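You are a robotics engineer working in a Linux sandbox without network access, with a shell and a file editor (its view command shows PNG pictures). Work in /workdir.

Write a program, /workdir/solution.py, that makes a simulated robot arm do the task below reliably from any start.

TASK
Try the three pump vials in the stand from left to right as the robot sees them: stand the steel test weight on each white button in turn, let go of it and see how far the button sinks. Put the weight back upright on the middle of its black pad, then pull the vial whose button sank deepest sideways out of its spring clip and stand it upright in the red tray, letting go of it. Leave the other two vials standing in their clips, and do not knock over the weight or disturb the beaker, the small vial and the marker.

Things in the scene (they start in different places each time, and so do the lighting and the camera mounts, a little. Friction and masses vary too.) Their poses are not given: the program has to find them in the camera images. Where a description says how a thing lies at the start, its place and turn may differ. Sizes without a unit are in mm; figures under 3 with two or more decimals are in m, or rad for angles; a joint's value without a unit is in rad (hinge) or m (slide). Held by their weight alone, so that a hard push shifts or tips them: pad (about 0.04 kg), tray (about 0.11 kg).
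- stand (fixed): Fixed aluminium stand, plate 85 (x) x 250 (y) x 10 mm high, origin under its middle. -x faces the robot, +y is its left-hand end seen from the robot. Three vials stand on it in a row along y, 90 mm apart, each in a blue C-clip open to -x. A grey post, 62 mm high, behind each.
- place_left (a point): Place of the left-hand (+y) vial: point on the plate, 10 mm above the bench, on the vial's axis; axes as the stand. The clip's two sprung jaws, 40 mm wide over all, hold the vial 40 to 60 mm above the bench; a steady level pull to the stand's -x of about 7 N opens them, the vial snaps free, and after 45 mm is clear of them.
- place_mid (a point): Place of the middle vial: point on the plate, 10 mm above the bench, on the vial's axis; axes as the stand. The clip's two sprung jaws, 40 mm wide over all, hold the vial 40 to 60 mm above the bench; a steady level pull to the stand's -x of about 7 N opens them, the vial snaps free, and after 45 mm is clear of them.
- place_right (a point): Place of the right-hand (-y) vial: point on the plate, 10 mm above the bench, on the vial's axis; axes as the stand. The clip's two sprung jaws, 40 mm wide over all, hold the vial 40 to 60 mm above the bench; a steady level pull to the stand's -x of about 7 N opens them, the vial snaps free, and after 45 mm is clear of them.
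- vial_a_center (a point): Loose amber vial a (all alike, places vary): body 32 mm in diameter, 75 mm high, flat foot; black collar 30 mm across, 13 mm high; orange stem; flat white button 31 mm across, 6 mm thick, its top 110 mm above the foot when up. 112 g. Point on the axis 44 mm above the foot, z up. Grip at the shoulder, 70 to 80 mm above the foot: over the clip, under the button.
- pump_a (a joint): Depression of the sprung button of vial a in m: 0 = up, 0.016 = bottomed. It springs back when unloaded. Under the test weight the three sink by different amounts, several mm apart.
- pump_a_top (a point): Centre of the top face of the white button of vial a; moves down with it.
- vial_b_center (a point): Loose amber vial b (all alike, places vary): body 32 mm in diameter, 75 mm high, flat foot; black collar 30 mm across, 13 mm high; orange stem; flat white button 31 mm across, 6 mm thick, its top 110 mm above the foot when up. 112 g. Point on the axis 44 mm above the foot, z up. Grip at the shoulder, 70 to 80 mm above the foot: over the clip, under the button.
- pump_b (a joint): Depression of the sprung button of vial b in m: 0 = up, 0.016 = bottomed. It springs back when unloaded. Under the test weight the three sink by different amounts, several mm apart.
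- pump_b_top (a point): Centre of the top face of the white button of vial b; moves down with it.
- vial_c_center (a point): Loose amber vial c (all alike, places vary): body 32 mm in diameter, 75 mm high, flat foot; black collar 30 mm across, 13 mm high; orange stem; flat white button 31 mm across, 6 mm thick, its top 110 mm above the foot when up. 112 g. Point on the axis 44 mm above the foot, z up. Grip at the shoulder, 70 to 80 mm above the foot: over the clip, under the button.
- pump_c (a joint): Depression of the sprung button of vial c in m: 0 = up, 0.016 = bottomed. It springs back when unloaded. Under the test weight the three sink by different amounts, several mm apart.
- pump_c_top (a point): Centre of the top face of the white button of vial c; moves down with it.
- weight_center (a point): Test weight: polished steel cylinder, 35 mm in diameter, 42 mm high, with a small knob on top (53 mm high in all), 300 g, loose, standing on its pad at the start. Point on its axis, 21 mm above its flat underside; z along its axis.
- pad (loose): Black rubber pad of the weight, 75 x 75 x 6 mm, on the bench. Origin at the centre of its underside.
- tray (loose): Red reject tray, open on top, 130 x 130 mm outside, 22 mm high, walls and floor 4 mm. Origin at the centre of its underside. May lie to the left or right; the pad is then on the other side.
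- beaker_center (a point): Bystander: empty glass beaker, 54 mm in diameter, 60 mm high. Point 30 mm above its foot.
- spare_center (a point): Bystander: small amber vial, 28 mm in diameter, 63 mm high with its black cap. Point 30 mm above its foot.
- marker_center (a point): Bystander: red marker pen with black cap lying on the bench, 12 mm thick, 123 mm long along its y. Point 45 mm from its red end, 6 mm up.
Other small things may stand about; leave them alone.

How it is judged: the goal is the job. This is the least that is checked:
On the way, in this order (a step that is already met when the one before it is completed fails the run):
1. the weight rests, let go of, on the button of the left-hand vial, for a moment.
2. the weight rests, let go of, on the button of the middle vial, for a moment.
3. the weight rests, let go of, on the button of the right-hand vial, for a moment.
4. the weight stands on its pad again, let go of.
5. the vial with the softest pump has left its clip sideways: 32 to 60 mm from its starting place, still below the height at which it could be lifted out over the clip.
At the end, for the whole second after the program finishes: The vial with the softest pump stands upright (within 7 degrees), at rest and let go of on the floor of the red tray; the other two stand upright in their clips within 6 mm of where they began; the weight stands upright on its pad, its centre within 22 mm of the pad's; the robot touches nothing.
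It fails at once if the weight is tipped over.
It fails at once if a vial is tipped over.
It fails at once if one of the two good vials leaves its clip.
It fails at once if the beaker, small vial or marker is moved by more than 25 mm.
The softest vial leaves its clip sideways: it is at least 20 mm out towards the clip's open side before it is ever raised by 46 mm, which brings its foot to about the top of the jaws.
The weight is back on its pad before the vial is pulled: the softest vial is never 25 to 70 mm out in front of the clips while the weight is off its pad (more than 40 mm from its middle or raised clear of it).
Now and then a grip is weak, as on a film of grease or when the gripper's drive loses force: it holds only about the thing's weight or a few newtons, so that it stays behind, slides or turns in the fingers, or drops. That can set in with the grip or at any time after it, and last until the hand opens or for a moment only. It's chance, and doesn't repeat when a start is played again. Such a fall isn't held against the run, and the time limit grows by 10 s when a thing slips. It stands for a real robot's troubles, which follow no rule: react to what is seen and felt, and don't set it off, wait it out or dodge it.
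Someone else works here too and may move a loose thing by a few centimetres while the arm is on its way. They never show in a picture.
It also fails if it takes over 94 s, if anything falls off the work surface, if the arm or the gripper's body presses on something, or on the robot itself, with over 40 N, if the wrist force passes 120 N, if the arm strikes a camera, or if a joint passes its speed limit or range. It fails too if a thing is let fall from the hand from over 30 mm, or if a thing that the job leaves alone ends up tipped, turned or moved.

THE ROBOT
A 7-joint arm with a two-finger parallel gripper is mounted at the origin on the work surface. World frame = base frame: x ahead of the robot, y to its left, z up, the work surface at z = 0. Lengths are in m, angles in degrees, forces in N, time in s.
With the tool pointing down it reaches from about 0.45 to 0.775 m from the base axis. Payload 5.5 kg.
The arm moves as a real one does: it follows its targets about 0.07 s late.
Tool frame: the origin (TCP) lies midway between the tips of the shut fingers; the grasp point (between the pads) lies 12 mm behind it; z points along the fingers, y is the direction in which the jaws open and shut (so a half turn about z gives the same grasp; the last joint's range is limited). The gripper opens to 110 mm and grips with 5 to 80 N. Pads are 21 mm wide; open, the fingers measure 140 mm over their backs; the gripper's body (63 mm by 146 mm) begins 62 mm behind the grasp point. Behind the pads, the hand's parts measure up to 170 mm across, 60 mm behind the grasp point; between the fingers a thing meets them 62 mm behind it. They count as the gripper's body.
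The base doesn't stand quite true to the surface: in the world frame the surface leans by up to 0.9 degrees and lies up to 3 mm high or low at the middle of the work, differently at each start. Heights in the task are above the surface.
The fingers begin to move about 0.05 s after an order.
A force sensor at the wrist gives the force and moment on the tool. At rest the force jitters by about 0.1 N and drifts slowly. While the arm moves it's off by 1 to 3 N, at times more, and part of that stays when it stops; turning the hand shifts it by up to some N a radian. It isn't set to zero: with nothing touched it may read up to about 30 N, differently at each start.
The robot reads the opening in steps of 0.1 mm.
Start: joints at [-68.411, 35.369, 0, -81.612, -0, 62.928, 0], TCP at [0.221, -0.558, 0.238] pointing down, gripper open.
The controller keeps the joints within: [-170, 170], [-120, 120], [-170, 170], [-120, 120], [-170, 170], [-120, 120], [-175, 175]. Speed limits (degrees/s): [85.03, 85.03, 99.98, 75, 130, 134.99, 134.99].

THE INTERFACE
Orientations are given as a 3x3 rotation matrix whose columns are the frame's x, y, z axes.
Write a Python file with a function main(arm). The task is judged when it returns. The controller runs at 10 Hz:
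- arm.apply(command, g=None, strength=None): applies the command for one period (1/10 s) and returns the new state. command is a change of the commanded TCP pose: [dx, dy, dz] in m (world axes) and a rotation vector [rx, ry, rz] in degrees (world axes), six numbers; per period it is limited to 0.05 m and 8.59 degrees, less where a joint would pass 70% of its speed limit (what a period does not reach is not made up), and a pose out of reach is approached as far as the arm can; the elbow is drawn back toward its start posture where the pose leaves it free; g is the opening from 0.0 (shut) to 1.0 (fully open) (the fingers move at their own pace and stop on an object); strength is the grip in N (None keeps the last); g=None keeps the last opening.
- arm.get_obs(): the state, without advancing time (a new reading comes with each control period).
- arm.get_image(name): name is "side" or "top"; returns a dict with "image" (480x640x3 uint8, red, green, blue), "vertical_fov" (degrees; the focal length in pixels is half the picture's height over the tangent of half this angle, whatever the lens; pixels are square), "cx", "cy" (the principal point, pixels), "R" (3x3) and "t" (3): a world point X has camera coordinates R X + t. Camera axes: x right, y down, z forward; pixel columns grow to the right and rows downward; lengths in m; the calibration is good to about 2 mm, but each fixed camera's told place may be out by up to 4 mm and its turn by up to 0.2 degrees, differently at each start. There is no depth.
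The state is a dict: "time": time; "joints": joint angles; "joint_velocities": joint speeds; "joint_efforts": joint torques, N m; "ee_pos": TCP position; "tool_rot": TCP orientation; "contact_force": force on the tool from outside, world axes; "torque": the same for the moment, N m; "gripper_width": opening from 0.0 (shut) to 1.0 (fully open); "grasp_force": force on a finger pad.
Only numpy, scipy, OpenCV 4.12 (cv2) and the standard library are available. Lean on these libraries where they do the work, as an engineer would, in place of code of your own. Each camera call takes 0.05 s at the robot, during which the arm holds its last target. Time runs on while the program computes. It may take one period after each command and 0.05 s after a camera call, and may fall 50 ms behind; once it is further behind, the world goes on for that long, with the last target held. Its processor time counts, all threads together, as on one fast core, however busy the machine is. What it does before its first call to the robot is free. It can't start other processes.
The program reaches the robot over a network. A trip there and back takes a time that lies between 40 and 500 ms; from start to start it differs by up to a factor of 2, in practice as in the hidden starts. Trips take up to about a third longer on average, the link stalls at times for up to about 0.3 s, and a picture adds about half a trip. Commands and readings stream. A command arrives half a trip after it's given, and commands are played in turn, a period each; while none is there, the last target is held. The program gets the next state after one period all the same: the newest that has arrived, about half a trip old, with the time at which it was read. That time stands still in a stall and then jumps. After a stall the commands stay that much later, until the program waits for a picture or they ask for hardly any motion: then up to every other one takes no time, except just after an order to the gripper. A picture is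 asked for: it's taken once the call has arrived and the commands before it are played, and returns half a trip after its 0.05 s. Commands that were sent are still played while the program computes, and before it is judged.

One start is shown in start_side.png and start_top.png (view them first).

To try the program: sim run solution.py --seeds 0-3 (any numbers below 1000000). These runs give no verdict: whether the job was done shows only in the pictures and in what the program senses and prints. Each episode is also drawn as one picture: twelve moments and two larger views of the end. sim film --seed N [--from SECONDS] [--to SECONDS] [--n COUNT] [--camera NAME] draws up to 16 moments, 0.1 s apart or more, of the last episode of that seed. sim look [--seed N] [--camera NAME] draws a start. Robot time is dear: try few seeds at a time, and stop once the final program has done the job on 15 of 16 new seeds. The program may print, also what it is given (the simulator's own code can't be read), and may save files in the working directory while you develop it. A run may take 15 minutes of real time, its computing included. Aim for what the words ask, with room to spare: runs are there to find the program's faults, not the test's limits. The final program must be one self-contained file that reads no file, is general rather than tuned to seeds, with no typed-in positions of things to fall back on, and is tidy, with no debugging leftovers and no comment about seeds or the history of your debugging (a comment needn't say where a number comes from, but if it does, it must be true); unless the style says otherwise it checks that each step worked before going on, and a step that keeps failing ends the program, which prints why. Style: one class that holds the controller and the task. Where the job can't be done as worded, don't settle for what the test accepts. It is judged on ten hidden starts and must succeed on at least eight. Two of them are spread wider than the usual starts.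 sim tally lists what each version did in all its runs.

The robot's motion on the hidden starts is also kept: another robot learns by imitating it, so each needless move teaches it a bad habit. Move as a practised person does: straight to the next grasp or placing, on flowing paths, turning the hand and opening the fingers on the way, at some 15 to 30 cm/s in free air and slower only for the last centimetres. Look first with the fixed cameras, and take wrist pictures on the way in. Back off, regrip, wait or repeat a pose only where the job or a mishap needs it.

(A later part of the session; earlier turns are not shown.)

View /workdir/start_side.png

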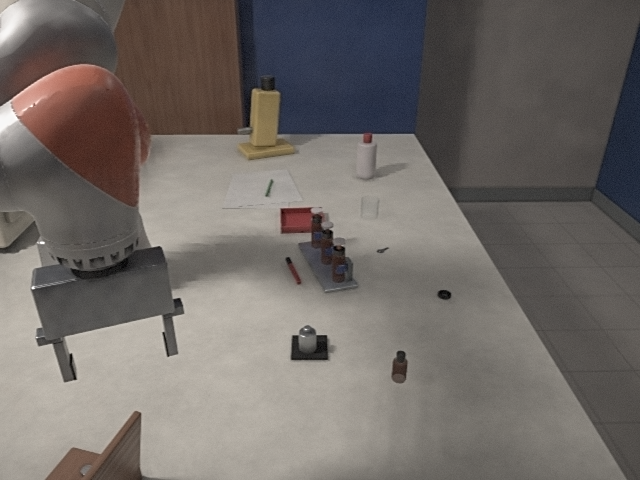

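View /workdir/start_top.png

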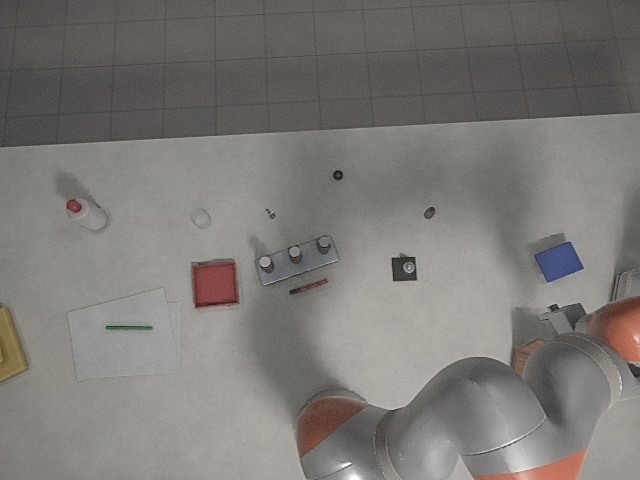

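View /workdir/pics/film_25_7.png

```bash
cd /workdir; cat > dev/t2.py <<'E'
import sys,pickle; sys.path.insert(0,'dev')
from vis import *
np.set_printoptions(precision=2,suppress=True,linewidth=200)
log,shots=pickle.load(open('dev/ex/e1_596.pkl','rb'))
T=[]
for tag,c,im,o,p in shots[2:]:
    v=View(im); u=v.project(p+.02*UP).astype(int)
    t=cv2.resize(np.clip(v.image[u[1]-55:u[1]+45,u[0]-50:u[0]+50]*1.3,0,255).astype('u1'),None,fx=3.8,fy=3.8,interpolation=cv2.INTER_CUBIC)
    cv2.putText(t,tag,(5,20),0,.7,(0,255,0),2); q=((v.project(p)-u+[50.5,55.5])*3.8).astype(int); cv2.circle(t,tuple(q),2,(255,0,0),-1);T.append(t)
T+=[T[0]*0]*5
cv2.imwrite('dev/v.png',np.vstack([np.hstack(T[i:i+5]) for i in range(0,25,5)])[:,:,::-1])
f0=log[0][1]['contact_force']
for p,o,g in log: print('%.2f'%o['time'],p*1e3,(o['ee_pos']-p)*1e3,g,'%.1f %.1f'%(o['gripper_width']*110,o['grasp_force']),o['contact_force']-f0)
E
python3 dev/t2.py
```

View /workdir/dev/v.png

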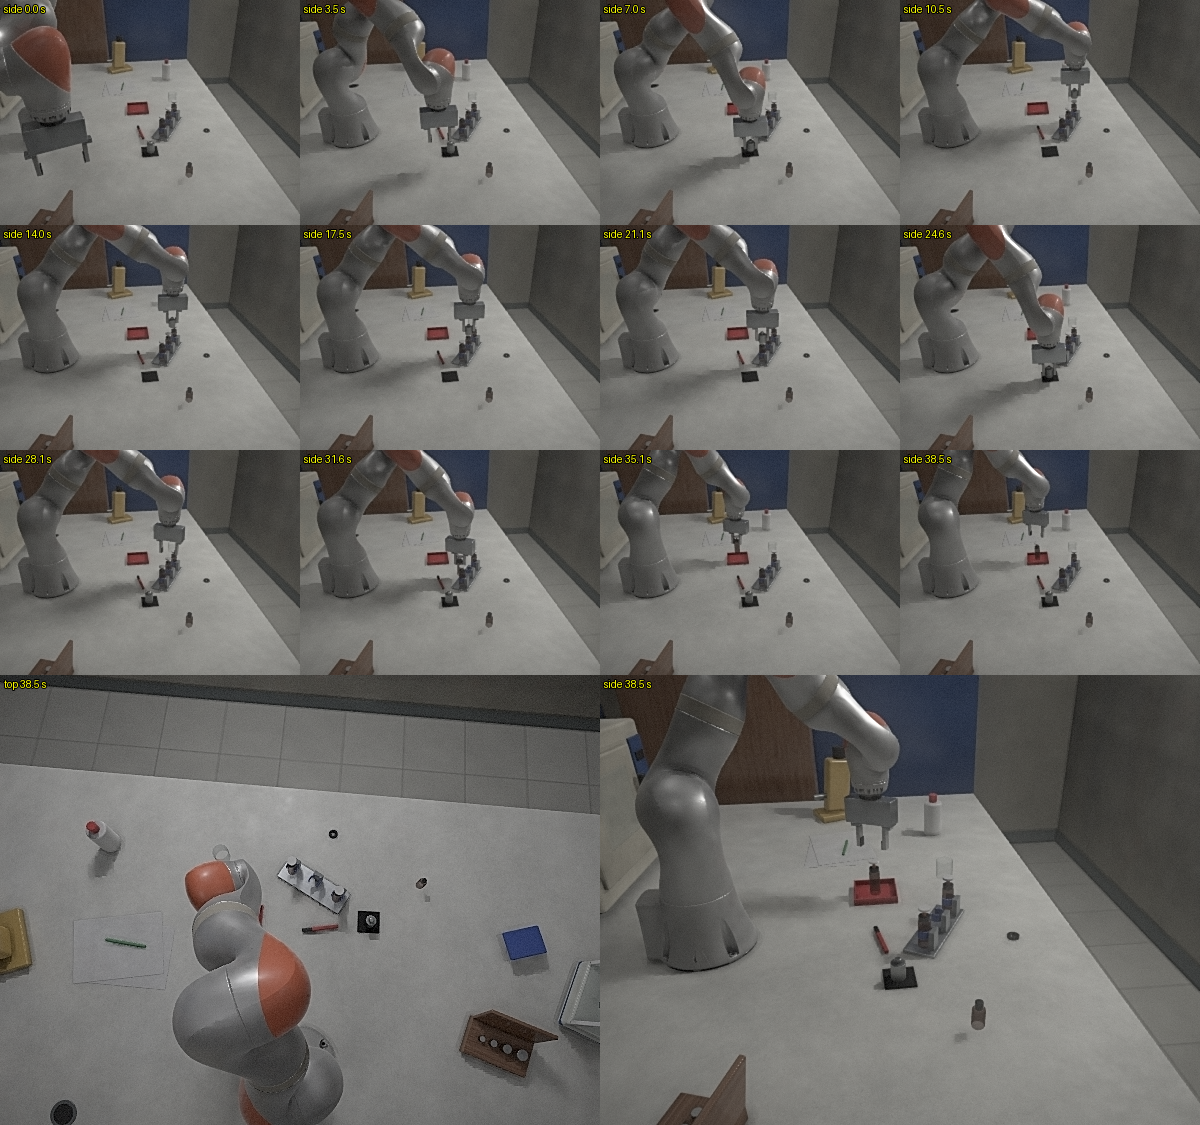

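```text
0.75 [ 221.41 -557.08  237.14] [-0.62 -0.86  0.37] 0.6 110.0 0.0 [0. 0. 0.]
0.85 [ 223.26 -554.59  236.08] [-2.38 -3.24  1.38] 0.6 108.4 0.0 [-0.36 -0.23  0.06]
0.94 [ 226.26 -550.55  234.36] [-4.88 -6.58  2.81] 0.6 81.3 0.0 [-0.54 -0.54  0.5 ]
1.05 [ 230.33 -545.08  232.02] [-7.34 -9.88  4.21] 0.6 67.5 0.0 [-0.19 -0.96  0.1 ]
1.15 [ 235.39 -538.27  229.11] [ -9.78 -13.14   5.59] 0.6 66.2 0.0 [ 0.26 -0.05 -0.57]
1.23 [ 241.39 -530.22  225.67] [-12.62 -16.98   7.23] 0.6 66.0 0.0 [ 0.12  0.33 -0.47]
1.27 [ 248.22 -521.02  221.75] [-17.62 -23.73  10.11] 0.6 66.0 0.0 [ 0.27 -0.08  0.18]
1.45 [ 255.84 -510.78  217.38] [-15.89 -21.4    9.14] 0.6 66.0 0.0 [ 3.45  2.35 -1.06]
1.55 [ 264.16 -499.6   212.6 ] [-22.32 -30.03  12.83] 0.6 66.0 0.0 [-2.55 -3.82  1.64]
1.65 [ 273.1  -487.57  207.47] [-25.79 -34.72  14.78] 0.6 66.0 0.0 [-2.48 -0.28  0.46]
1.75 [ 282.6  -474.8   202.02] [-27.71 -37.34  15.91] 0.6 66.0 0.0 [ 0.16 -1.95  1.26]
1.85 [ 292.58 -461.38  196.29] [-29.44 -39.69  16.92] 0.6 66.0 0.0 [-1.73 -1.97  0.15]
1.95 [ 302.97 -447.41  190.33] [-30.95 -41.74  17.8 ] 0.6 66.0 0.0 [ 1.31  1.02 -2.13]
2.04 [ 313.69 -433.    184.17] [-33.04 -44.56  19.  ] 0.6 66.0 0.0 [ 1.49 -0.4  -1.11]
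2.15 [ 324.66 -418.24  177.87] [-33.29 -44.92  19.15] 0.6 66.0 0.0 [ 0.5  -0.61 -2.11]
2.25 [ 335.83 -403.23  171.47] [-34.12 -46.04  19.63] 0.6 66.0 0.0 [-2.5  -0.17  0.05]
2.33 [ 347.1  -388.08  165.  ] [-37.39 -50.46  21.51] 0.6 66.0 0.0 [-0.45  0.69 -0.54]
2.45 [ 358.41 -372.87  158.51] [-35.06 -47.34  20.19] 0.6 66.0 0.0 [0.8  0.48 0.77]
2.55 [ 369.68 -357.71  152.04] [-35.21 -47.52  20.26] 0.6 66.0 0.0 [-0.9 -0.7  0.3]
2.65 [ 380.84 -342.7   145.63] [-35.12 -47.4   20.21] 0.6 66.0 0.0 [-0.17 -0.46  0.37]
2.75 [ 391.82 -327.94  139.33] [-34.79 -46.97  20.03] 0.6 66.0 0.0 [ 2.36 -0.71 -0.18]
2.85 [ 402.54 -313.53  133.18] [-34.24 -46.22  19.71] 0.6 66.0 0.0 [ 0.54  0.05 -1.36]
2.95 [ 412.92 -299.57  127.22] [-33.46 -45.16  19.26] 0.6 66.0 0.0 [-0.24 -1.18  0.37]
3.04 [ 422.9  -286.15  121.49] [-33.35 -45.01  19.2 ] 0.6 66.0 0.0 [0.28 0.03 0.19]
3.15 [ 432.4  -273.38  116.04] [-31.19 -42.11  17.97] 0.6 66.0 0.0 [ 1.23 -1.   -0.27]
3.24 [ 441.35 -261.35  110.9 ] [-30.58 -41.26  17.61] 0.6 66.0 0.0 [ 0.18 -1.06 -0.67]
3.34 [ 449.66 -250.17  106.13] [-28.84 -38.9   16.6 ] 0.6 66.0 0.0 [-0.07  0.28  0.25]
3.45 [ 457.28 -239.93  101.76] [-26.09 -35.18  15.02] 0.6 66.0 0.0 [0.11 0.4  1.49]
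3.55 [ 464.12 -230.73   97.83] [-23.92 -32.25  13.77] 0.6 66.0 0.0 [ 0.12  1.68 -0.55]
3.65 [ 470.11 -222.67   94.39] [-21.52 -29.01  12.39] 0.6 66.0 0.0 [ 0.27  0.52 -1.32]
3.75 [ 475.18 -215.86   91.48] [-18.89 -25.46  10.87] 0.6 66.0 0.0 [-0.29  0.11  0.68]
3.83 [ 479.25 -210.39   89.15] [-17.13 -23.08   9.86] 0.6 66.0 0.0 [-0.16 -0.26  0.17]
3.94 [ 482.24 -206.36   87.43] [-13.41 -18.05   7.72] 0.6 66.0 0.0 [ 0.23 -1.38  0.2 ]
4.05 [ 484.1  -203.87   86.36] [ -9.62 -12.93   5.53] 0.6 66.0 0.0 [ 1.06  1.13 -1.02]
4.15 [ 484.73 -203.01   86.  ] [-6.06 -8.13  3.49] 0.6 66.0 0.0 [-0.8  -1.01 -0.19]
4.88 [ 484.73 -203.01   78.72] [-0.   -0.    7.28] None 66.0 0.0 [-0.   -0.17 -0.1 ]
4.98 [ 484.73 -203.01   61.36] [ 0.13 -0.08 23.64] None 66.0 0.0 [0.55 0.09 2.84]
5.08 [ 484.73 -203.01   40.64] [ 0.24 -0.11 37.51] None 66.0 0.0 [-0.11  0.92  3.96]
5.17 [ 484.73 -203.01   23.28] [-0.02  0.01 40.36] None 66.0 0.0 [-0.05 -1.55  0.07]
5.28 [ 484.73 -203.01   16.  ] [ 0.24 -0.11 29.23] None 66.0 0.0 [-0.53 -1.37 -1.53]
5.66 [ 484.73 -203.01   16.  ] [-0.05  0.01 -0.05] 0 66.0 0.0 [-0.13 -0.12 -0.04]
5.76 [ 484.73 -203.01   16.  ] [ 0.  0. -0.] 0 65.5 0.0 [-0.05 -0.18  0.  ]
5.86 [ 484.73 -203.01   16.  ] [0.02 0.04 0.  ] 0 37.0 0.0 [-0.17 -0.06  0.17]
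5.94 [ 484.73 -203.01   16.  ] [0.02 0.02 0.01] 0 34.4 30.0 [ 0.22  0.17 -0.44]
6.06 [ 484.73 -203.01   16.  ] [0.02 0.02 0.  ] 0 34.4 30.0 [ 0.15  0.16 -0.45]
6.16 [ 484.73 -203.01   16.  ] [0.03 0.02 0.  ] 0 34.4 30.0 [ 0.23  0.1  -0.19]
6.23 [ 484.73 -203.01   16.  ] [0.02 0.01 0.  ] 0 34.4 30.0 [ 0.14  0.14 -0.27]
6.36 [ 484.73 -203.01   16.  ] [0.02 0.02 0.  ] 0 34.4 30.0 [ 0.2   0.16 -0.27]
6.72 [ 484.73 -203.01   19.92] [ 0.   -0.03 -3.91] None 34.4 30.0 [-0.   -0.56 -0.08]
6.83 [ 484.73 -203.01   30.56] [ -0.06   0.   -14.34] None 34.4 30.0 [-0.16 -0.29 -4.66]
6.92 [ 484.73 -203.01   46.24] [ -0.15   0.07 -26.83] None 34.4 30.0 [-0.31 -0.52 -5.85]
7.03 [ 484.73 -203.01   65.28] [ -0.21   0.1  -36.98] None 34.4 30.0 [-0.38  0.38 -4.73]
7.12 [ 484.73 -203.01   86.  ] [ -0.14   0.09 -43.16] None 34.4 30.0 [-1.27  0.39 -4.66]
7.22 [ 484.73 -203.01  106.72] [ -0.08   0.05 -47.2 ] None 34.4 30.0 [ 0.31 -0.52 -3.96]
7.33 [ 484.73 -203.01  125.76] [ -0.02   0.02 -44.29] None 34.4 30.0 [ 0.49  0.9  -3.26]
7.42 [ 484.73 -203.01  141.44] [  0.03  -0.   -39.28] None 34.4 30.0 [-0.34 -0.91 -2.97]
7.53 [ 484.73 -203.01  152.08] [  0.05  -0.02 -30.55] None 34.4 30.0 [-0.16 -0.89 -1.51]
7.62 [ 484.73 -203.01  156.  ] [  0.06  -0.03 -18.1 ] None 34.4 30.0 [ 0.82  1.2  -1.66]
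7.72 [ 485.56 -201.49  156.02] [-0.77 -1.58 -6.44] None 34.4 30.0 [ 0.81 -0.39 -1.42]
7.82 [ 487.95 -197.11  156.09] [-3.13 -5.87 -1.3 ] None 34.4 30.0 [ 0.32 -0.21 -2.02]
7.92 [ 491.75 -190.14  156.19] [ -6.41 -11.79  -0.19] None 34.4 30.0 [-0.61 -1.11 -2.94]
8.00 [ 496.81 -180.85  156.32] [-10.04 -18.32  -0.32] None 34.4 30.0 [-0.38 -0.8  -2.34]
8.12 [ 502.99 -169.52  156.48] [-12.44 -22.71  -0.41] None 34.4 30.0 [-0.82 -0.69 -3.31]
8.22 [ 510.13 -156.41  156.67] [-14.45 -26.4   -0.47] None 34.4 30.0 [ 0.64 -0.53 -3.19]
8.32 [ 518.09 -141.81  156.89] [-16.45 -30.13  -0.52] None 34.4 30.0 [-0.54 -0.86 -4.7 ]
8.40 [ 526.71 -125.98  157.12] [-19.94 -36.56  -0.61] None 34.4 30.0 [-0.7  -0.13 -3.94]
8.50 [ 535.86 -109.2   157.36] [-21.49 -39.45  -0.65] None 34.4 30.0 [-0.17  0.11 -3.1 ]
8.62 [545.38 -91.73 157.61] [-20.53 -37.67  -0.63] None 34.4 30.0 [ 0.33 -0.1  -1.98]
8.72 [555.12 -73.86 157.87] [-21.98 -40.39  -0.67] None 34.4 30.0 [ 0.02 -1.13 -4.54]
8.82 [564.93 -55.85 158.13] [-21.59 -39.68  -0.66] None 34.4 30.0 [ 0.27  0.07 -2.9 ]
8.92 [574.67 -37.98 158.39] [-22.45 -41.26  -0.68] None 34.4 30.0 [ 0.08 -1.59 -3.4 ]
9.02 [584.19 -20.52 158.64] [-22.17 -40.77  -0.68] None 34.4 30.0 [ 0.3   0.39 -3.14]
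9.12 [593.34  -3.73 158.88] [-20.75 -38.15  -0.65] None 34.4 30.0 [ 0.74 -0.88 -4.95]
9.22 [601.97  12.1  159.11] [-19.82 -36.42  -0.62] None 34.4 30.0 [ 0.35  0.7  -4.46]
9.32 [609.92  26.7  159.33] [-18.56 -34.09  -0.59] None 34.4 30.0 [ 1.4  -0.12 -3.72]
9.42 [617.07  39.8  159.52] [-17.68 -32.46  -0.57] None 34.4 30.0 [-0.51  0.3  -3.86]
9.51 [623.24  51.13 159.68] [-16.36 -30.02  -0.54] None 34.4 30.0 [ 0.71 -0.82 -3.  ]
9.61 [628.3   60.42 159.81] [-13.99 -25.62  -0.49] None 34.4 30.0 [-1.    1.34 -2.71]
9.72 [632.1   67.39 159.91] [-10.26 -18.73  -0.39] None 34.4 30.0 [ 0.57  0.24 -3.22]
9.82 [634.49  71.78 159.98] [ -7.77 -14.14  -0.33] None 34.4 30.0 [ 0.57 -0.3  -3.42]
9.93 [635.32  73.3  160.  ] [-4.15 -7.43 -0.25] None 34.4 30.0 [ 0.92 -0.21 -3.26]
10.28 [635.32  73.3  155.  ] [-0.09  0.01  4.86] None 34.4 30.0 [-0.11 -0.17 -3.39]
10.40 [635.32  73.3  144.  ] [ 0.    0.01 15.44] None 34.4 30.0 [-0.49 -1.   -0.79]
10.50 [635.32  73.3  133.  ] [ 0.09  0.01 21.67] None 34.4 30.0 [ 0.32 -0.92 -0.21]
10.58 [635.32  73.3  128.  ] [ 0.   -0.   18.51] None 34.4 30.0 [-0.54 -0.06 -2.58]
10.94 [635.32  73.3  128.  ] [-0.03  0.02 -0.05] 0.6 34.4 30.0 [ 0.04 -0.01 -0.06]
11.07 [635.32  73.3  128.  ] [-0.    0.01  0.  ] 0.6 34.9 0.7 [ 0.21  0.11 -0.34]
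11.17 [635.32  73.3  128.  ] [-0.    0.01  0.  ] 0.6 58.7 0.0 [-0.02 -0.09  0.01]
11.24 [635.32  73.3  128.  ] [0.   0.   0.01] 0.6 64.5 0.0 [ 0.11 -0.16 -0.02]
11.37 [635.32  73.3  128.  ] [0.   0.   0.01] 0.6 65.9 0.0 [ 0.06 -0.09 -0.11]
11.90 [635.32  73.3  128.  ] [-0.   -0.01 -0.  ] None 66.0 0.0 [ 0.11  0.04 -0.08]
12.00 [635.32  73.3  128.  ] [-0.   -0.01 -0.  ] None 66.0 0.0 [ 0.12 -0.08 -0.04]
12.11 [635.32  73.3  128.  ] [ 0. -0.  0.] None 66.0 0.0 [ 0.16 -0.08 -0.02]
12.52 [635.32  73.3  128.  ] [0.   0.   0.01] 0 66.0 0.0 [ 0.11 -0.09 -0.13]
12.62 [635.32  73.3  128.  ] [ 0.01 -0.    0.01] 0 64.4 0.0 [ 0.14 -0.21 -0.12]
12.72 [635.32  73.3  128.  ] [-0.01  0.01  0.  ] 0 34.4 23.3 [-3.94 -0.22  0.99]
12.82 [635.32  73.3  128.  ] [-0. -0.  0.] 0 34.4 30.0 [ 0.01 -0.1  -0.07]
12.91 [635.32  73.3  128.  ] [-0.  0. -0.] 0 34.4 30.0 [0.14 0.08 0.11]
13.02 [635.32  73.3  128.  ] [ 0.01 -0.    0.01] 0 34.6 8.7 [ 0.25 -0.07 -0.08]
13.12 [635.32  73.3  128.  ] [0.01 0.   0.01] 0 34.6 8.5 [ 0.05 -0.02 -0.08]
13.22 [635.32  73.3  133.  ] [ 0.02  0.01 -4.99] None 34.6 8.5 [ 0.23 -0.03 -0.05]
13.32 [635.32  73.3  144.  ] [ -0.07   0.01 -15.56] None 34.6 8.5 [ 0.98 -0.71 -2.79]
13.42 [635.32  73.3  155.  ] [ -0.12  -0.02 -21.8 ] None 34.6 8.5 [ 0.15 -0.73 -3.57]
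13.51 [635.32  73.3  160.  ] [ -0.02  -0.01 -17.83] None 34.6 8.5 [-0.16 -0.62 -1.45]
13.61 [632.21  67.41 160.  ] [ 3.07  5.87 -7.73] None 34.3 30.0 [ 0.5   0.05 -1.67]
13.72 [624.42  52.7  160.  ] [10.84 20.37 -1.25] None 34.3 30.0 [ 0.7   1.53 -2.32]
13.81 [614.3   33.58 160.  ] [18.78 35.59 -0.06] None 34.3 30.0 [ 2.43  2.11 -2.74]
13.92 [604.18  14.45 160.  ] [21.83 41.44 -0.14] None 34.3 30.0 [ 1.67  1.27 -4.31]
14.01 [596.39  -0.26 160.  ] [20.93 39.58 -0.14] None 34.3 30.0 [-0.81 -0.33 -4.9 ]
14.12 [593.28  -6.14 160.  ] [13.15 24.73 -0.11] None 34.3 30.0 [-1.55 -1.   -3.11]
14.50 [593.28  -6.14 155.  ] [-0.09 -0.05  4.91] None 34.3 30.0 [ 0.02 -0.31 -3.43]
14.59 [593.28  -6.14 144.  ] [-0.06 -0.01 15.74] None 34.3 30.0 [ 0.34 -0.   -1.44]
14.70 [593.28  -6.14 133.  ] [ 0.06 -0.   22.28] None 34.3 30.0 [-0.49 -0.09  0.04]
14.80 [593.28  -6.14 128.  ] [ 0.04 -0.   17.42] None 34.3 30.0 [-0.18  0.72 -1.64]
15.16 [593.28  -6.14 128.  ] [0.36 0.03 0.65] 0.6 34.3 30.0 [-2.85  0.31 20.53]
15.22 [593.28  -6.14 128.  ] [0.36 0.04 0.66] 0.6 34.3 30.0 [-2.83  0.22 20.33]
15.37 [593.28  -6.14 128.  ] [ 0.02 -0.    0.07] 0.6 58.7 0.0 [ 0.07 -0.44  0.04]
15.47 [593.28  -6.14 128.  ] [ 0.   -0.    0.01] 0.6 65.2 0.0 [-0.07 -0.38 -0.13]
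15.56 [593.28  -6.14 128.  ] [-0.   -0.01  0.01] 0.6 65.9 0.0 [-0.07 -0.4   0.02]
15.97 [593.28  -6.14 128.  ] [0.   0.   0.01] None 66.0 0.0 [-0.17 -0.39 -0.04]
16.07 [593.28  -6.14 128.  ] [-0.01 -0.   -0.  ] None 66.0 0.0 [-0.1  -0.33  0.07]
16.17 [593.28  -6.14 128.  ] [0.   0.   0.01] None 66.0 0.0 [-0.22 -0.32  0.06]
16.57 [593.28  -6.14 128.  ] [ 0.   -0.01  0.01] 0 66.0 0.0 [-0.09 -0.39 -0.05]
16.66 [593.28  -6.14 128.  ] [ 0.   -0.    0.01] 0 66.0 0.0 [-0.04 -0.42  0.09]
16.77 [593.28  -6.14 128.  ] [-0.   -0.01  0.01] 0 37.0 0.0 [-0.12 -0.38 -0.11]
16.87 [593.28  -6.14 128.  ] [0.   0.   0.01] 0 34.4 30.0 [-0.07 -0.46 -0.03]
16.96 [593.28  -6.14 128.  ] [0.01 0.   0.01] 0 34.4 30.0 [-0.1  -0.37 -0.01]
17.07 [593.28  -6.14 128.  ] [-0.    0.01  0.  ] 0 34.4 30.0 [-0.2  -0.37 -0.11]
17.14 [593.28  -6.14 128.  ] [ 0.   -0.    0.01] 0 34.4 30.0 [-0.03 -0.47 -0.05]
17.27 [593.28  -6.14 133.  ] [-0.   -0.01 -4.99] None 34.4 30.0 [-0.02 -0.33 -0.13]
17.37 [593.28  -6.14 144.  ] [ -0.04  -0.   -15.84] None 34.4 30.0 [ 0.25 -0.51 -1.89]
17.47 [593.28  -6.14 155.  ] [ -0.11  -0.   -22.97] None 34.4 30.0 [ 0.26 -1.54 -5.04]
17.57 [593.28  -6.14 160.  ] [ -0.16   0.   -18.54] None 34.4 30.0 [-0.16 -0.26 -4.34]
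17.66 [590.11 -12.02 160.  ] [ 3.1   5.87 -8.49] None 34.4 30.0 [ 0.04 -0.81 -1.72]
17.77 [582.2  -26.72 160.  ] [11.04 20.42 -1.24] None 34.4 30.0 [ 1.54  2.65 -1.12]
17.87 [571.91 -45.82 160.  ] [18.76 34.95 -0.04] None 34.4 30.0 [ 1.61  3.48 -4.31]
17.97 [561.62 -64.92 160.  ] [22.2  41.4  -0.11] None 34.4 30.0 [ 3.35  1.71 -3.02]
18.07 [553.71 -79.62 160.  ] [20.43 37.93 -0.12] None 34.4 30.0 [ 1.06  0.01 -2.59]
18.17 [550.55 -85.5  160.  ] [13.35 24.72 -0.1 ] None 34.4 30.0 [-0.37 -0.91 -3.65]
18.54 [550.55 -85.5  155.  ] [-0.1  -0.04  4.91] None 34.4 30.0 [ 0.01 -0.05 -3.09]
18.63 [550.55 -85.5  144.  ] [-0.   -0.01 15.46] None 34.4 30.0 [ 0.45 -0.24 -1.48]
18.74 [550.55 -85.5  133.  ] [ 0.06 -0.   21.46] None 34.4 30.0 [-0.08 -0.51 -1.25]
18.84 [550.55 -85.5  128.  ] [ 0.04  0.01 16.5 ] None 34.4 30.0 [ 1.62  0.48 -0.87]
19.21 [550.55 -85.5  128.  ] [ 0.08 -0.    0.11] 0.6 34.4 30.0 [-0.29 -0.08  3.75]
19.31 [550.55 -85.5  128.  ] [0.09 0.   0.13] 0.6 34.9 0.5 [ 0.2  -0.25  1.2 ]
19.40 [550.55 -85.5  128.  ] [ 0.01 -0.    0.02] 0.6 57.3 0.0 [ 0.06 -0.4  -0.32]
19.50 [550.55 -85.5  128.  ] [ 0.   -0.    0.01] 0.6 64.9 0.0 [ 0.03 -0.35 -0.27]
19.61 [550.55 -85.5  128.  ] [ 0.   -0.    0.01] 0.6 65.9 0.0 [ 0.06 -0.21 -0.16]
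19.95 [550.55 -85.5  128.  ] [-0.   -0.01  0.01] None 66.0 0.0 [-0.05 -0.24 -0.15]
20.06 [550.55 -85.5  128.  ] [-0.   -0.    0.01] None 66.0 0.0 [ 0.05 -0.23 -0.28]
20.17 [550.55 -85.5  128.  ] [ 0.01 -0.    0.01] None 66.0 0.0 [-0.01 -0.28 -0.09]
20.52 [550.55 -85.5  128.  ] [ 0.   -0.    0.01] 0 66.0 0.0 [-0.03 -0.23 -0.19]
20.62 [550.55 -85.5  128.  ] [ 0.   -0.    0.01] 0 66.0 0.0 [ 0.1  -0.38 -0.19]
20.72 [550.55 -85.5  128.  ] [ 0.   -0.01  0.  ] 0 43.2 0.0 [ 0.   -0.29 -0.29]
20.83 [550.55 -85.5  128.  ] [ 0.01 -0.    0.01] 0 34.4 30.0 [ 0.18 -0.22 -0.18]
20.93 [550.55 -85.5  128.  ] [ 0.01 -0.    0.01] 0 34.4 30.0 [ 0.06 -0.24 -0.25]
21.02 [550.55 -85.5  128.  ] [ 0.01 -0.01  0.01] 0 34.4 30.0 [ 0.08 -0.26 -0.11]
21.13 [550.55 -85.5  128.  ] [ 0. -0.  0.] 0 34.4 30.0 [ 0.02 -0.21 -0.16]
21.23 [550.55 -85.5  133.  ] [ 0.01 -0.01 -4.99] None 34.4 30.0 [ 0.09 -0.34 -0.17]
21.33 [550.55 -85.5  144.  ] [ -0.05   0.02 -15.72] None 34.4 30.0 [ 0.44 -0.02 -2.67]
21.42 [550.55 -85.5  155.  ] [ -0.11   0.   -23.48] None 34.4 30.0 [-0.   -0.18 -4.86]
21.53 [550.55 -85.5  160.  ] [ -0.1    0.01 -17.89] None 34.4 30.0 [ 0.36 -0.57 -3.63]
21.63 [548.51 -88.76 160.  ] [ 1.97  3.28 -7.64] None 34.4 30.0 [-0.37  0.05 -2.61]
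21.73 [543.   -97.61 160.  ] [ 7.56 12.06 -1.59] None 34.4 30.0 [ 0.86 -0.37 -1.97]
21.83 [ 534.88 -110.66  160.  ] [14.01 22.51 -0.03] None 34.4 30.0 [ 1.01  1.71 -2.59]
21.92 [ 525.01 -126.51  160.  ] [20.05 32.36 -0.08] None 34.4 30.0 [ 0.86  0.85 -3.49]
22.03 [ 514.27 -143.75  160.  ] [22.28 35.88 -0.1 ] None 34.4 30.0 [ 0.27  0.66 -2.58]
22.13 [ 503.54 -160.99  160.  ] [23.57 37.87 -0.1 ] None 34.4 30.0 [ 0.22  0.13 -3.61]
22.23 [ 493.67 -176.84  160.  ] [22.91 36.75 -0.09] None 34.4 30.0 [-0.88  1.25 -1.83]
22.33 [ 485.54 -189.88  160.  ] [20.31 32.57 -0.08] None 34.4 30.0 [-0.08 -1.42 -2.87]
22.42 [ 480.03 -198.74  160.  ] [17.38 27.87 -0.08] None 34.4 30.0 [ 1.   -1.32 -2.56]
22.53 [ 478. -202.  160.] [ 9.3  14.95 -0.07] None 34.4 30.0 [-1.13 -2.4  -2.46]
22.63 [ 478.   -202.    155.27] [3.27 5.2  4.69] None 34.4 30.0 [-0.09 -2.87 -2.67]
22.73 [ 478.   -202.    142.81] [ 0.38  0.68 16.97] None 34.4 30.0 [-0.4  -1.91 -1.33]
22.83 [ 478.  -202.   125.2] [ 0.02 -0.08 30.82] None 34.4 30.0 [0.29 0.04 1.19]
22.93 [ 478. -202.  105.] [ 0.11 -0.07 40.3 ] None 34.4 30.0 [-0.32 -0.45 -0.47]
23.02 [ 478.  -202.    84.8] [ 0.09 -0.06 45.57] None 34.4 30.0 [-0.52 -0.78 -3.88]
23.13 [ 478.   -202.     67.19] [ 0.08 -0.03 42.1 ] None 34.4 30.0 [-0.59 -0.01 -2.72]
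23.23 [ 478.   -202.     54.73] [ 0.03 -0.01 36.06] None 34.4 30.0 [ 0.13  1.65 -3.07]
23.33 [ 478. -202.   50.] [-0.08  0.03 21.02] None 34.4 30.0 [-0.41 -0.31 -7.1 ]
23.71 [ 478.   -202.     48.62] [-0.11  0.04  1.27] None 34.4 30.0 [ 0.19 -0.22 -3.04]
23.82 [ 478. -202.   45.] [-0.06  0.03  4.8 ] None 34.4 30.0 [ 0.12  0.05 -2.72]
23.91 [ 478.   -202.     39.88] [-0.02  0.03  8.75] None 34.4 30.0 [-0.04 -0.33 -2.64]
24.02 [ 478. -202.   34.] [-0.01  0.02 10.99] None 34.4 30.0 [-0.1  -0.4  -2.21]
24.11 [ 478.   -202.     28.12] [-0.03  0.01 12.33] None 34.4 30.0 [ 0.34 -0.44 -2.56]
24.22 [ 478. -202.   23.] [-0.06  0.02 11.22] None 34.4 30.0 [ 0.08 -0.82 -2.29]
24.32 [ 478.   -202.     19.38] [-0.08  0.04  9.03] None 34.4 30.0 [ 0.08 -0.47 -2.06]
24.42 [ 478. -202.   18.] [-0.1   0.05  5.31] None 34.4 30.0 [ 0.29 -0.16 -3.49]
24.52 [ 478. -202.   18.] [-0.13  0.06  1.72] 0.6 34.4 30.0 [ 0.04 -0.69 -3.87]
24.62 [ 478. -202.   18.] [-0.12  0.05  0.16] 0.6 34.4 30.0 [-0.26 -0.22 -3.62]
24.72 [ 478. -202.   18.] [-0.03  0.01 -0.02] 0.6 57.3 0.0 [-0.18 -0.45  0.12]
24.82 [ 478. -202.   18.] [-0.01 -0.   -0.01] 0.6 64.9 0.0 [-0.1  -0.29  0.21]
24.90 [ 478. -202.   18.] [-0.   -0.01  0.01] 0.6 65.8 0.0 [-0.06 -0.4   0.03]
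25.02 [ 478.   -202.     21.98] [-0.01 -0.02 -3.97] None 66.0 0.0 [-0.06 -0.42  0.24]
25.12 [ 478.   -202.     32.77] [ -0.06   0.01 -14.53] None 66.0 0.0 [-0.27 -0.31 -1.46]
25.22 [ 478.   -202.     48.67] [ -0.12   0.06 -26.86] None 66.0 0.0 [ 0.35 -0.92 -2.94]
25.32 [ 478.   -202.     67.98] [ -0.12   0.05 -36.4 ] None 66.0 0.0 [ 0.64  0.08 -2.35]
25.41 [ 478. -202.   89.] [ -0.06   0.04 -43.69] None 66.0 0.0 [ 1.49 -1.14 -1.25]
25.52 [ 478.   -202.    110.02] [  0.02   0.02 -44.49] None 66.0 0.0 [ 1.14  0.19 -0.44]
25.62 [ 478.   -202.    129.33] [  0.07  -0.03 -43.09] None 66.0 0.0 [ 0.25 -1.33  0.11]
25.69 [ 478.   -202.    145.23] [  0.11  -0.04 -43.22] None 66.0 0.0 [ 1.29 -0.06 -0.09]
25.81 [ 478.   -202.    156.02] [  0.13  -0.06 -30.9 ] None 66.0 0.0 [-0.51  0.41  0.84]
25.89 [ 478. -202.  160.] [  0.13  -0.07 -20.8 ] None 66.0 0.0 [0.06 0.45 0.08]
26.02 [ 479.15 -200.05  159.9 ] [-0.99 -2.05 -5.59] None 66.0 0.0 [ 0.81 -0.3   0.69]
26.12 [ 482.41 -194.51  159.62] [-4.19 -7.41 -0.27] None 66.0 0.0 [-0.4  -1.38  1.  ]
26.21 [ 487.5  -185.85  159.18] [ -8.46 -14.56   0.81] None 66.0 0.0 [-0.88 -2.   -0.37]
26.31 [ 494.14 -174.57  158.6 ] [-12.38 -21.11   1.11] None 66.0 0.0 [-0.83 -1.78  0.22]
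26.42 [ 502.05 -161.14  157.91] [-15.13 -25.8    1.32] None 66.0 0.0 [-1.34 -0.83  0.22]
26.52 [ 510.94 -146.03  157.14] [-17.58 -29.99   1.54] None 66.0 0.0 [ 0.15 -1.63 -1.11]
26.62 [ 520.54 -129.72  156.31] [-19.43 -33.19   1.7 ] None 66.0 0.0 [-0.23 -1.18  1.91]
26.71 [ 530.56 -112.7   155.44] [-21.44 -36.63   1.88] None 66.0 0.0 [-1.41 -1.25  0.16]
26.82 [540.72 -95.44 154.56] [-21.34 -36.47   1.87] None 66.0 0.0 [-1.92  0.63  0.88]
26.89 [550.74 -78.42 153.69] [-23.91 -40.86   2.1 ] None 66.0 0.0 [-0.15 -0.96  1.76]
27.02 [560.33 -62.11 152.86] [-20.88 -35.68   1.83] None 66.0 0.0 [ 0.14 -0.6  -1.92]
27.12 [569.23 -47.01 152.09] [-19.74 -33.74   1.74] None 66.0 0.0 [ 0.89 -2.13  0.08]
27.22 [577.13 -33.57 151.4 ] [-18.01 -30.78   1.59] None 66.0 0.0 [ 1.59 -0.66 -1.27]
27.32 [583.77 -22.29 150.82] [-15.7  -26.8    1.37] None 66.0 0.0 [ 0.63 -0.97 -1.02]
27.41 [588.86 -13.64 150.38] [-13.41 -22.87   1.17] None 66.0 0.0 [ 1.04 -0.52 -0.28]
27.52 [592.13  -8.1  150.1 ] [ -9.27 -15.77   0.81] None 66.0 0.0 [-0.31  0.84 -0.51]
27.62 [593.28  -6.14 150.  ] [-5.16 -8.73  0.45] None 66.0 0.0 [ 0.79  0.59 -0.19]
27.96 [593.25  -6.13 148.23] [0.02 0.01 1.77] None 66.0 0.0 [-0.21 -0.92 -0.15]
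28.08 [593.2   -6.1  143.38] [ 0.12 -0.03  6.39] None 66.0 0.0 [-0.47 -0.76  0.35]
28.18 [593.11  -6.06 136.12] [ 0.15 -0.08 12.16] None 66.0 0.0 [-0.54 -0.6   1.29]
28.27 [593.01  -6.   127.16] [ 0.29 -0.12 17.67] None 66.0 0.0 [0.52 0.92 1.43]
28.38 [592.89  -5.94 117.17] [ 0.32 -0.14 21.14] None 66.0 0.0 [ 0.35 -0.19  0.48]
28.48 [592.77  -5.88 106.83] [ 0.32 -0.14 22.25] None 66.0 0.0 [-0.72 -0.64  0.79]
28.58 [592.66  -5.81  96.84] [ 0.31 -0.14 22.48] None 66.0 0.0 [-1.16  1.05 -0.68]
28.68 [592.55  -5.76  87.88] [ 0.28 -0.13 21.2 ] None 66.0 0.0 [-0.98 -0.27 -2.02]
28.77 [592.47  -5.71  80.62] [ 0.24 -0.12 19.2 ] None 66.0 0.0 [ 0.2  -0.65 -0.91]
28.88 [592.41  -5.68  75.77] [ 0.15 -0.09 14.06] None 66.0 0.0 [-0.65 -0.09 -0.68]
28.98 [592.39  -5.67  74.  ] [ 0.06 -0.05  8.23] None 66.0 0.0 [-0.79 -1.92 -0.67]
29.36 [592.39  -5.67  74.  ] [-0.01 -0.01 -0.01] 0 66.0 0.0 [-0.14 -0.61  0.11]
29.44 [592.39  -5.67  74.  ] [0. 0. 0.] 0 66.0 0.0 [-0.2  -0.59  0.08]
29.56 [592.39  -5.67  74.  ] [0.   0.   0.01] 0 37.0 0.0 [-0.06 -0.61  0.08]
29.67 [592.39  -5.67  74.  ] [0. 0. 0.] 0 31.0 45.0 [-0.19 -0.61 -0.02]
29.77 [592.39  -5.67  74.  ] [-0.    0.    0.01] 0 31.0 45.0 [-0.16 -0.58  0.02]
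29.85 [592.39  -5.67  74.  ] [0.   0.   0.01] 0 31.0 45.0 [-0.2  -0.51  0.12]
29.96 [592.39  -5.67  74.  ] [ 0.   -0.    0.01] 0 31.0 45.0 [-0.13 -0.56  0.09]
30.07 [592.39  -5.67  74.  ] [0.   0.01 0.01] 0 31.0 45.0 [-0.2  -0.54  0.16]
30.43 [591.79  -5.35  74.02] [ 0.61 -0.35 -0.01] None 31.0 45.0 [-0.14 -0.78  0.15]
30.54 [590.06  -4.43  74.08] [ 2.26 -1.19 -0.06] None 31.0 45.0 [ 0.29 -0.74 -0.19]
30.64 [587.38  -2.99  74.16] [ 4.4  -2.26 -0.12] None 31.0 45.0 [ 2.64 -0.69 -1.12]
30.74 [583.87  -1.12  74.28] [ 6.62 -3.48 -0.13] None 31.0 45.0 [ 4.84 -2.7  -1.04]
30.84 [579.69   1.11  74.42] [ 8.54 -4.49 -0.11] None 31.0 45.0 [ 6.47 -4.28 -0.93]
30.94 [575.     3.61  74.57] [ 9.71 -5.15 -0.18] None 31.0 45.0 [ 3.79 -2.27 -1.68]
31.03 [569.93   6.32  74.74] [10.7  -5.7  -0.34] None 31.0 45.0 [ 0.33 -0.09 -1.72]
31.13 [564.64   9.14  74.91] [11.23 -5.99 -0.44] None 31.0 45.0 [ 0.47 -1.2  -0.81]
31.23 [559.28  12.01  75.09] [11.79 -6.3  -0.42] None 31.0 45.0 [-0.61 -0.17 -1.16]
31.34 [553.99  14.83  75.26] [11.76 -6.29 -0.42] None 31.0 45.0 [ 0.05 -0.7  -1.68]
31.44 [548.92  17.54  75.43] [11.48 -6.14 -0.41] None 31.0 45.0 [-0.2  -0.41 -0.98]
31.54 [544.22  20.04  75.58] [10.87 -5.81 -0.39] None 31.0 45.0 [ 0.7  -0.33 -2.01]
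31.64 [540.05  22.27  75.72] [ 9.93 -5.31 -0.35] None 31.0 45.0 [-0.23 -0.46 -1.05]
31.72 [536.54  24.14  75.84] [ 9.83 -5.26 -0.35] None 31.0 45.0 [ 0.1  -0.77 -1.08]
31.84 [533.85  25.58  75.92] [ 7.08 -3.79 -0.26] None 31.0 45.0 [-0.49 -0.1  -1.74]
31.93 [532.13  26.5   75.98] [ 5.43 -2.91 -0.21] None 31.0 45.0 [-0.05 -0.49 -1.2 ]
32.04 [531.52  26.82  76.  ] [ 2.9  -1.55 -0.11] None 31.0 45.0 [-0.48 -0.34 -0.95]
32.42 [531.52  26.82  82.25] [-0.03 -0.01 -6.27] None 31.0 45.0 [ 0.05 -0.59 -1.2 ]
32.52 [531.52  26.82  96.  ] [ -0.16  -0.03 -19.17] None 31.0 45.0 [-0.78  0.01 -3.6 ]
32.62 [531.52  26.82 109.75] [ -0.18  -0.02 -26.95] None 31.0 45.0 [-1.39 -1.61 -4.69]
32.72 [531.52  26.82 116.  ] [ -0.05  -0.   -21.26] None 31.0 45.0 [-0.33 -0.16 -1.54]
32.81 [530.45  29.04 116.04] [ 1.08 -2.22 -9.51] None 31.0 45.0 [ 0.05 -0.95  0.37]
32.92 [527.42  35.3  116.17] [ 4.2  -8.26 -1.29] None 31.0 45.0 [ 0.17 -1.13  1.08]
33.02 [522.71  45.02 116.37] [  7.98 -16.23  -0.26] None 31.0 45.0 [ 0.51 -2.05 -0.9 ]
33.12 [516.6   57.63 116.62] [ 11.41 -23.65  -0.5 ] None 31.0 45.0 [ 0.07 -2.36 -0.8 ]
33.21 [509.37  72.56 116.93] [ 14.73 -30.44  -0.65] None 31.0 45.0 [ 0.07 -2.11 -1.56]
33.32 [501.3   89.21 117.27] [ 16.59 -34.24  -0.73] None 31.0 45.0 [ 1.07 -2.32 -2.48]
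33.42 [492.67 107.02 117.63] [ 18.27 -37.61  -0.79] None 31.0 45.0 [ 1.82 -1.69 -2.93]
33.51 [483.76 125.41 118.  ] [ 19.99 -41.12  -0.85] None 31.0 45.0 [ 1.59 -1.61 -1.08]
33.62 [474.85 143.8  118.37] [ 19.72 -40.54  -0.84] None 31.0 45.0 [-0.5  -0.98 -0.31]
33.72 [466.22 161.61 118.73] [ 19.51 -40.08  -0.83] None 31.0 45.0 [-0.85 -1.13 -1.6 ]
33.81 [458.16 178.27 119.07] [ 19.42 -39.88  -0.83] None 31.0 45.0 [-1.35 -1.02  1.09]
33.92 [450.93 193.19 119.37] [ 17.21 -35.36  -0.74] None 31.0 45.0 [-0.94  0.2  -3.71]
34.01 [444.82 205.8  119.63] [ 15.79 -32.45  -0.68] None 31.0 45.0 [-1.57  0.01 -2.35]
34.10 [440.1  215.53 119.83] [ 13.61 -27.96  -0.58] None 31.0 45.0 [-1.04  0.03 -0.19]
34.21 [437.07 221.79 119.96] [  9.57 -19.71  -0.42] None 31.0 45.0 [-1.45 -0.21 -0.58]
34.32 [436. 224. 120.] [  5.12 -10.6   -0.24] None 31.0 45.0 [-0.5   0.65 -1.89]
34.68 [436. 224. 119.] [-0.03 -0.01  0.98] None 31.0 45.0 [-0.01 -0.81 -1.26]
34.79 [436.   224.   116.22] [0.01 0.   3.66] None 31.0 45.0 [-0.09 -0.87 -0.9 ]
34.88 [436.   224.   112.03] [ 0.02 -0.02  6.98] None 31.0 45.0 [ 0.21 -0.45 -0.82]
34.99 [436.   224.   106.78] [ 0.03 -0.01  9.44] None 31.0 45.0 [-0.2  -0.85 -0.32]
35.09 [436.   224.   100.82] [ 0.01  0.01 11.31] None 31.0 45.0 [-0.35 -0.64 -0.03]
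35.18 [436.  224.   94.5] [-0.05 -0.02 13.17] None 31.0 45.0 [-0.52 -1.11 -1.03]
35.28 [436.   224.    88.18] [ 0.01  0.   14.37] None 31.0 45.0 [-0.56 -1.29 -0.64]
35.38 [436.   224.    82.22] [-0.01 -0.   14.14] None 31.0 45.0 [ 0.74 -0.8  -0.9 ]
35.49 [436.   224.    76.97] [-0.01 -0.01 12.56] None 31.0 45.0 [-0.41 -1.17 -1.71]
35.59 [436.   224.    72.78] [-0.03 -0.01 10.72] None 31.0 45.0 [ 0.26 -0.34 -1.91]
35.69 [436. 224.  70.] [-0.04 -0.02  8.09] None 31.0 45.0 [-0.35 -0.74 -1.99]
35.79 [436. 224.  69.] [-0.05 -0.04  4.68] None 31.0 45.0 [-0.54  0.01 -2.14]
35.89 [436. 224.  69.] [-0.06 -0.03  1.62] 0.6 31.0 45.0 [-0.27 -0.86 -1.55]
35.99 [436. 224.  69.] [0.06 0.02 0.43] 0.6 31.0 45.0 [-4.   -2.08 25.71]
36.09 [436. 224.  69.] [0.01 0.01 0.05] 0.6 53.2 0.0 [-0.16 -0.64 -0.31]
36.19 [436. 224.  69.] [0.   0.   0.01] 0.6 64.4 0.0 [-0.08 -0.63 -0.18]
36.27 [436. 224.  69.] [ 0.   -0.01  0.01] 0.6 65.7 0.0 [-0.01 -0.58 -0.1 ]
36.39 [436.   224.    75.74] [ 0.01  0.   -6.73] None 66.0 0.0 [-0.02 -0.58 -0.07]
36.49 [436.   224.    92.59] [ -0.06  -0.03 -23.38] None 66.0 0.0 [-0.14 -0.65 -2.66]
36.58 [436.  224.  114.5] [ -0.12  -0.06 -40.65] None 66.0 0.0 [-0.86 -1.16 -3.38]
36.67 [436.   224.   136.41] [ -0.17  -0.08 -51.65] None 66.0 0.0 [-0.09 -0.54 -2.06]
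36.77 [436.   224.   153.26] [ -0.01   0.   -47.16] None 66.0 0.0 [-2.1  -0.51 -0.04]
36.89 [436. 224. 160.] [  0.12   0.07 -28.45] None 66.0 0.0 [-1.02 -1.01  1.65]
```

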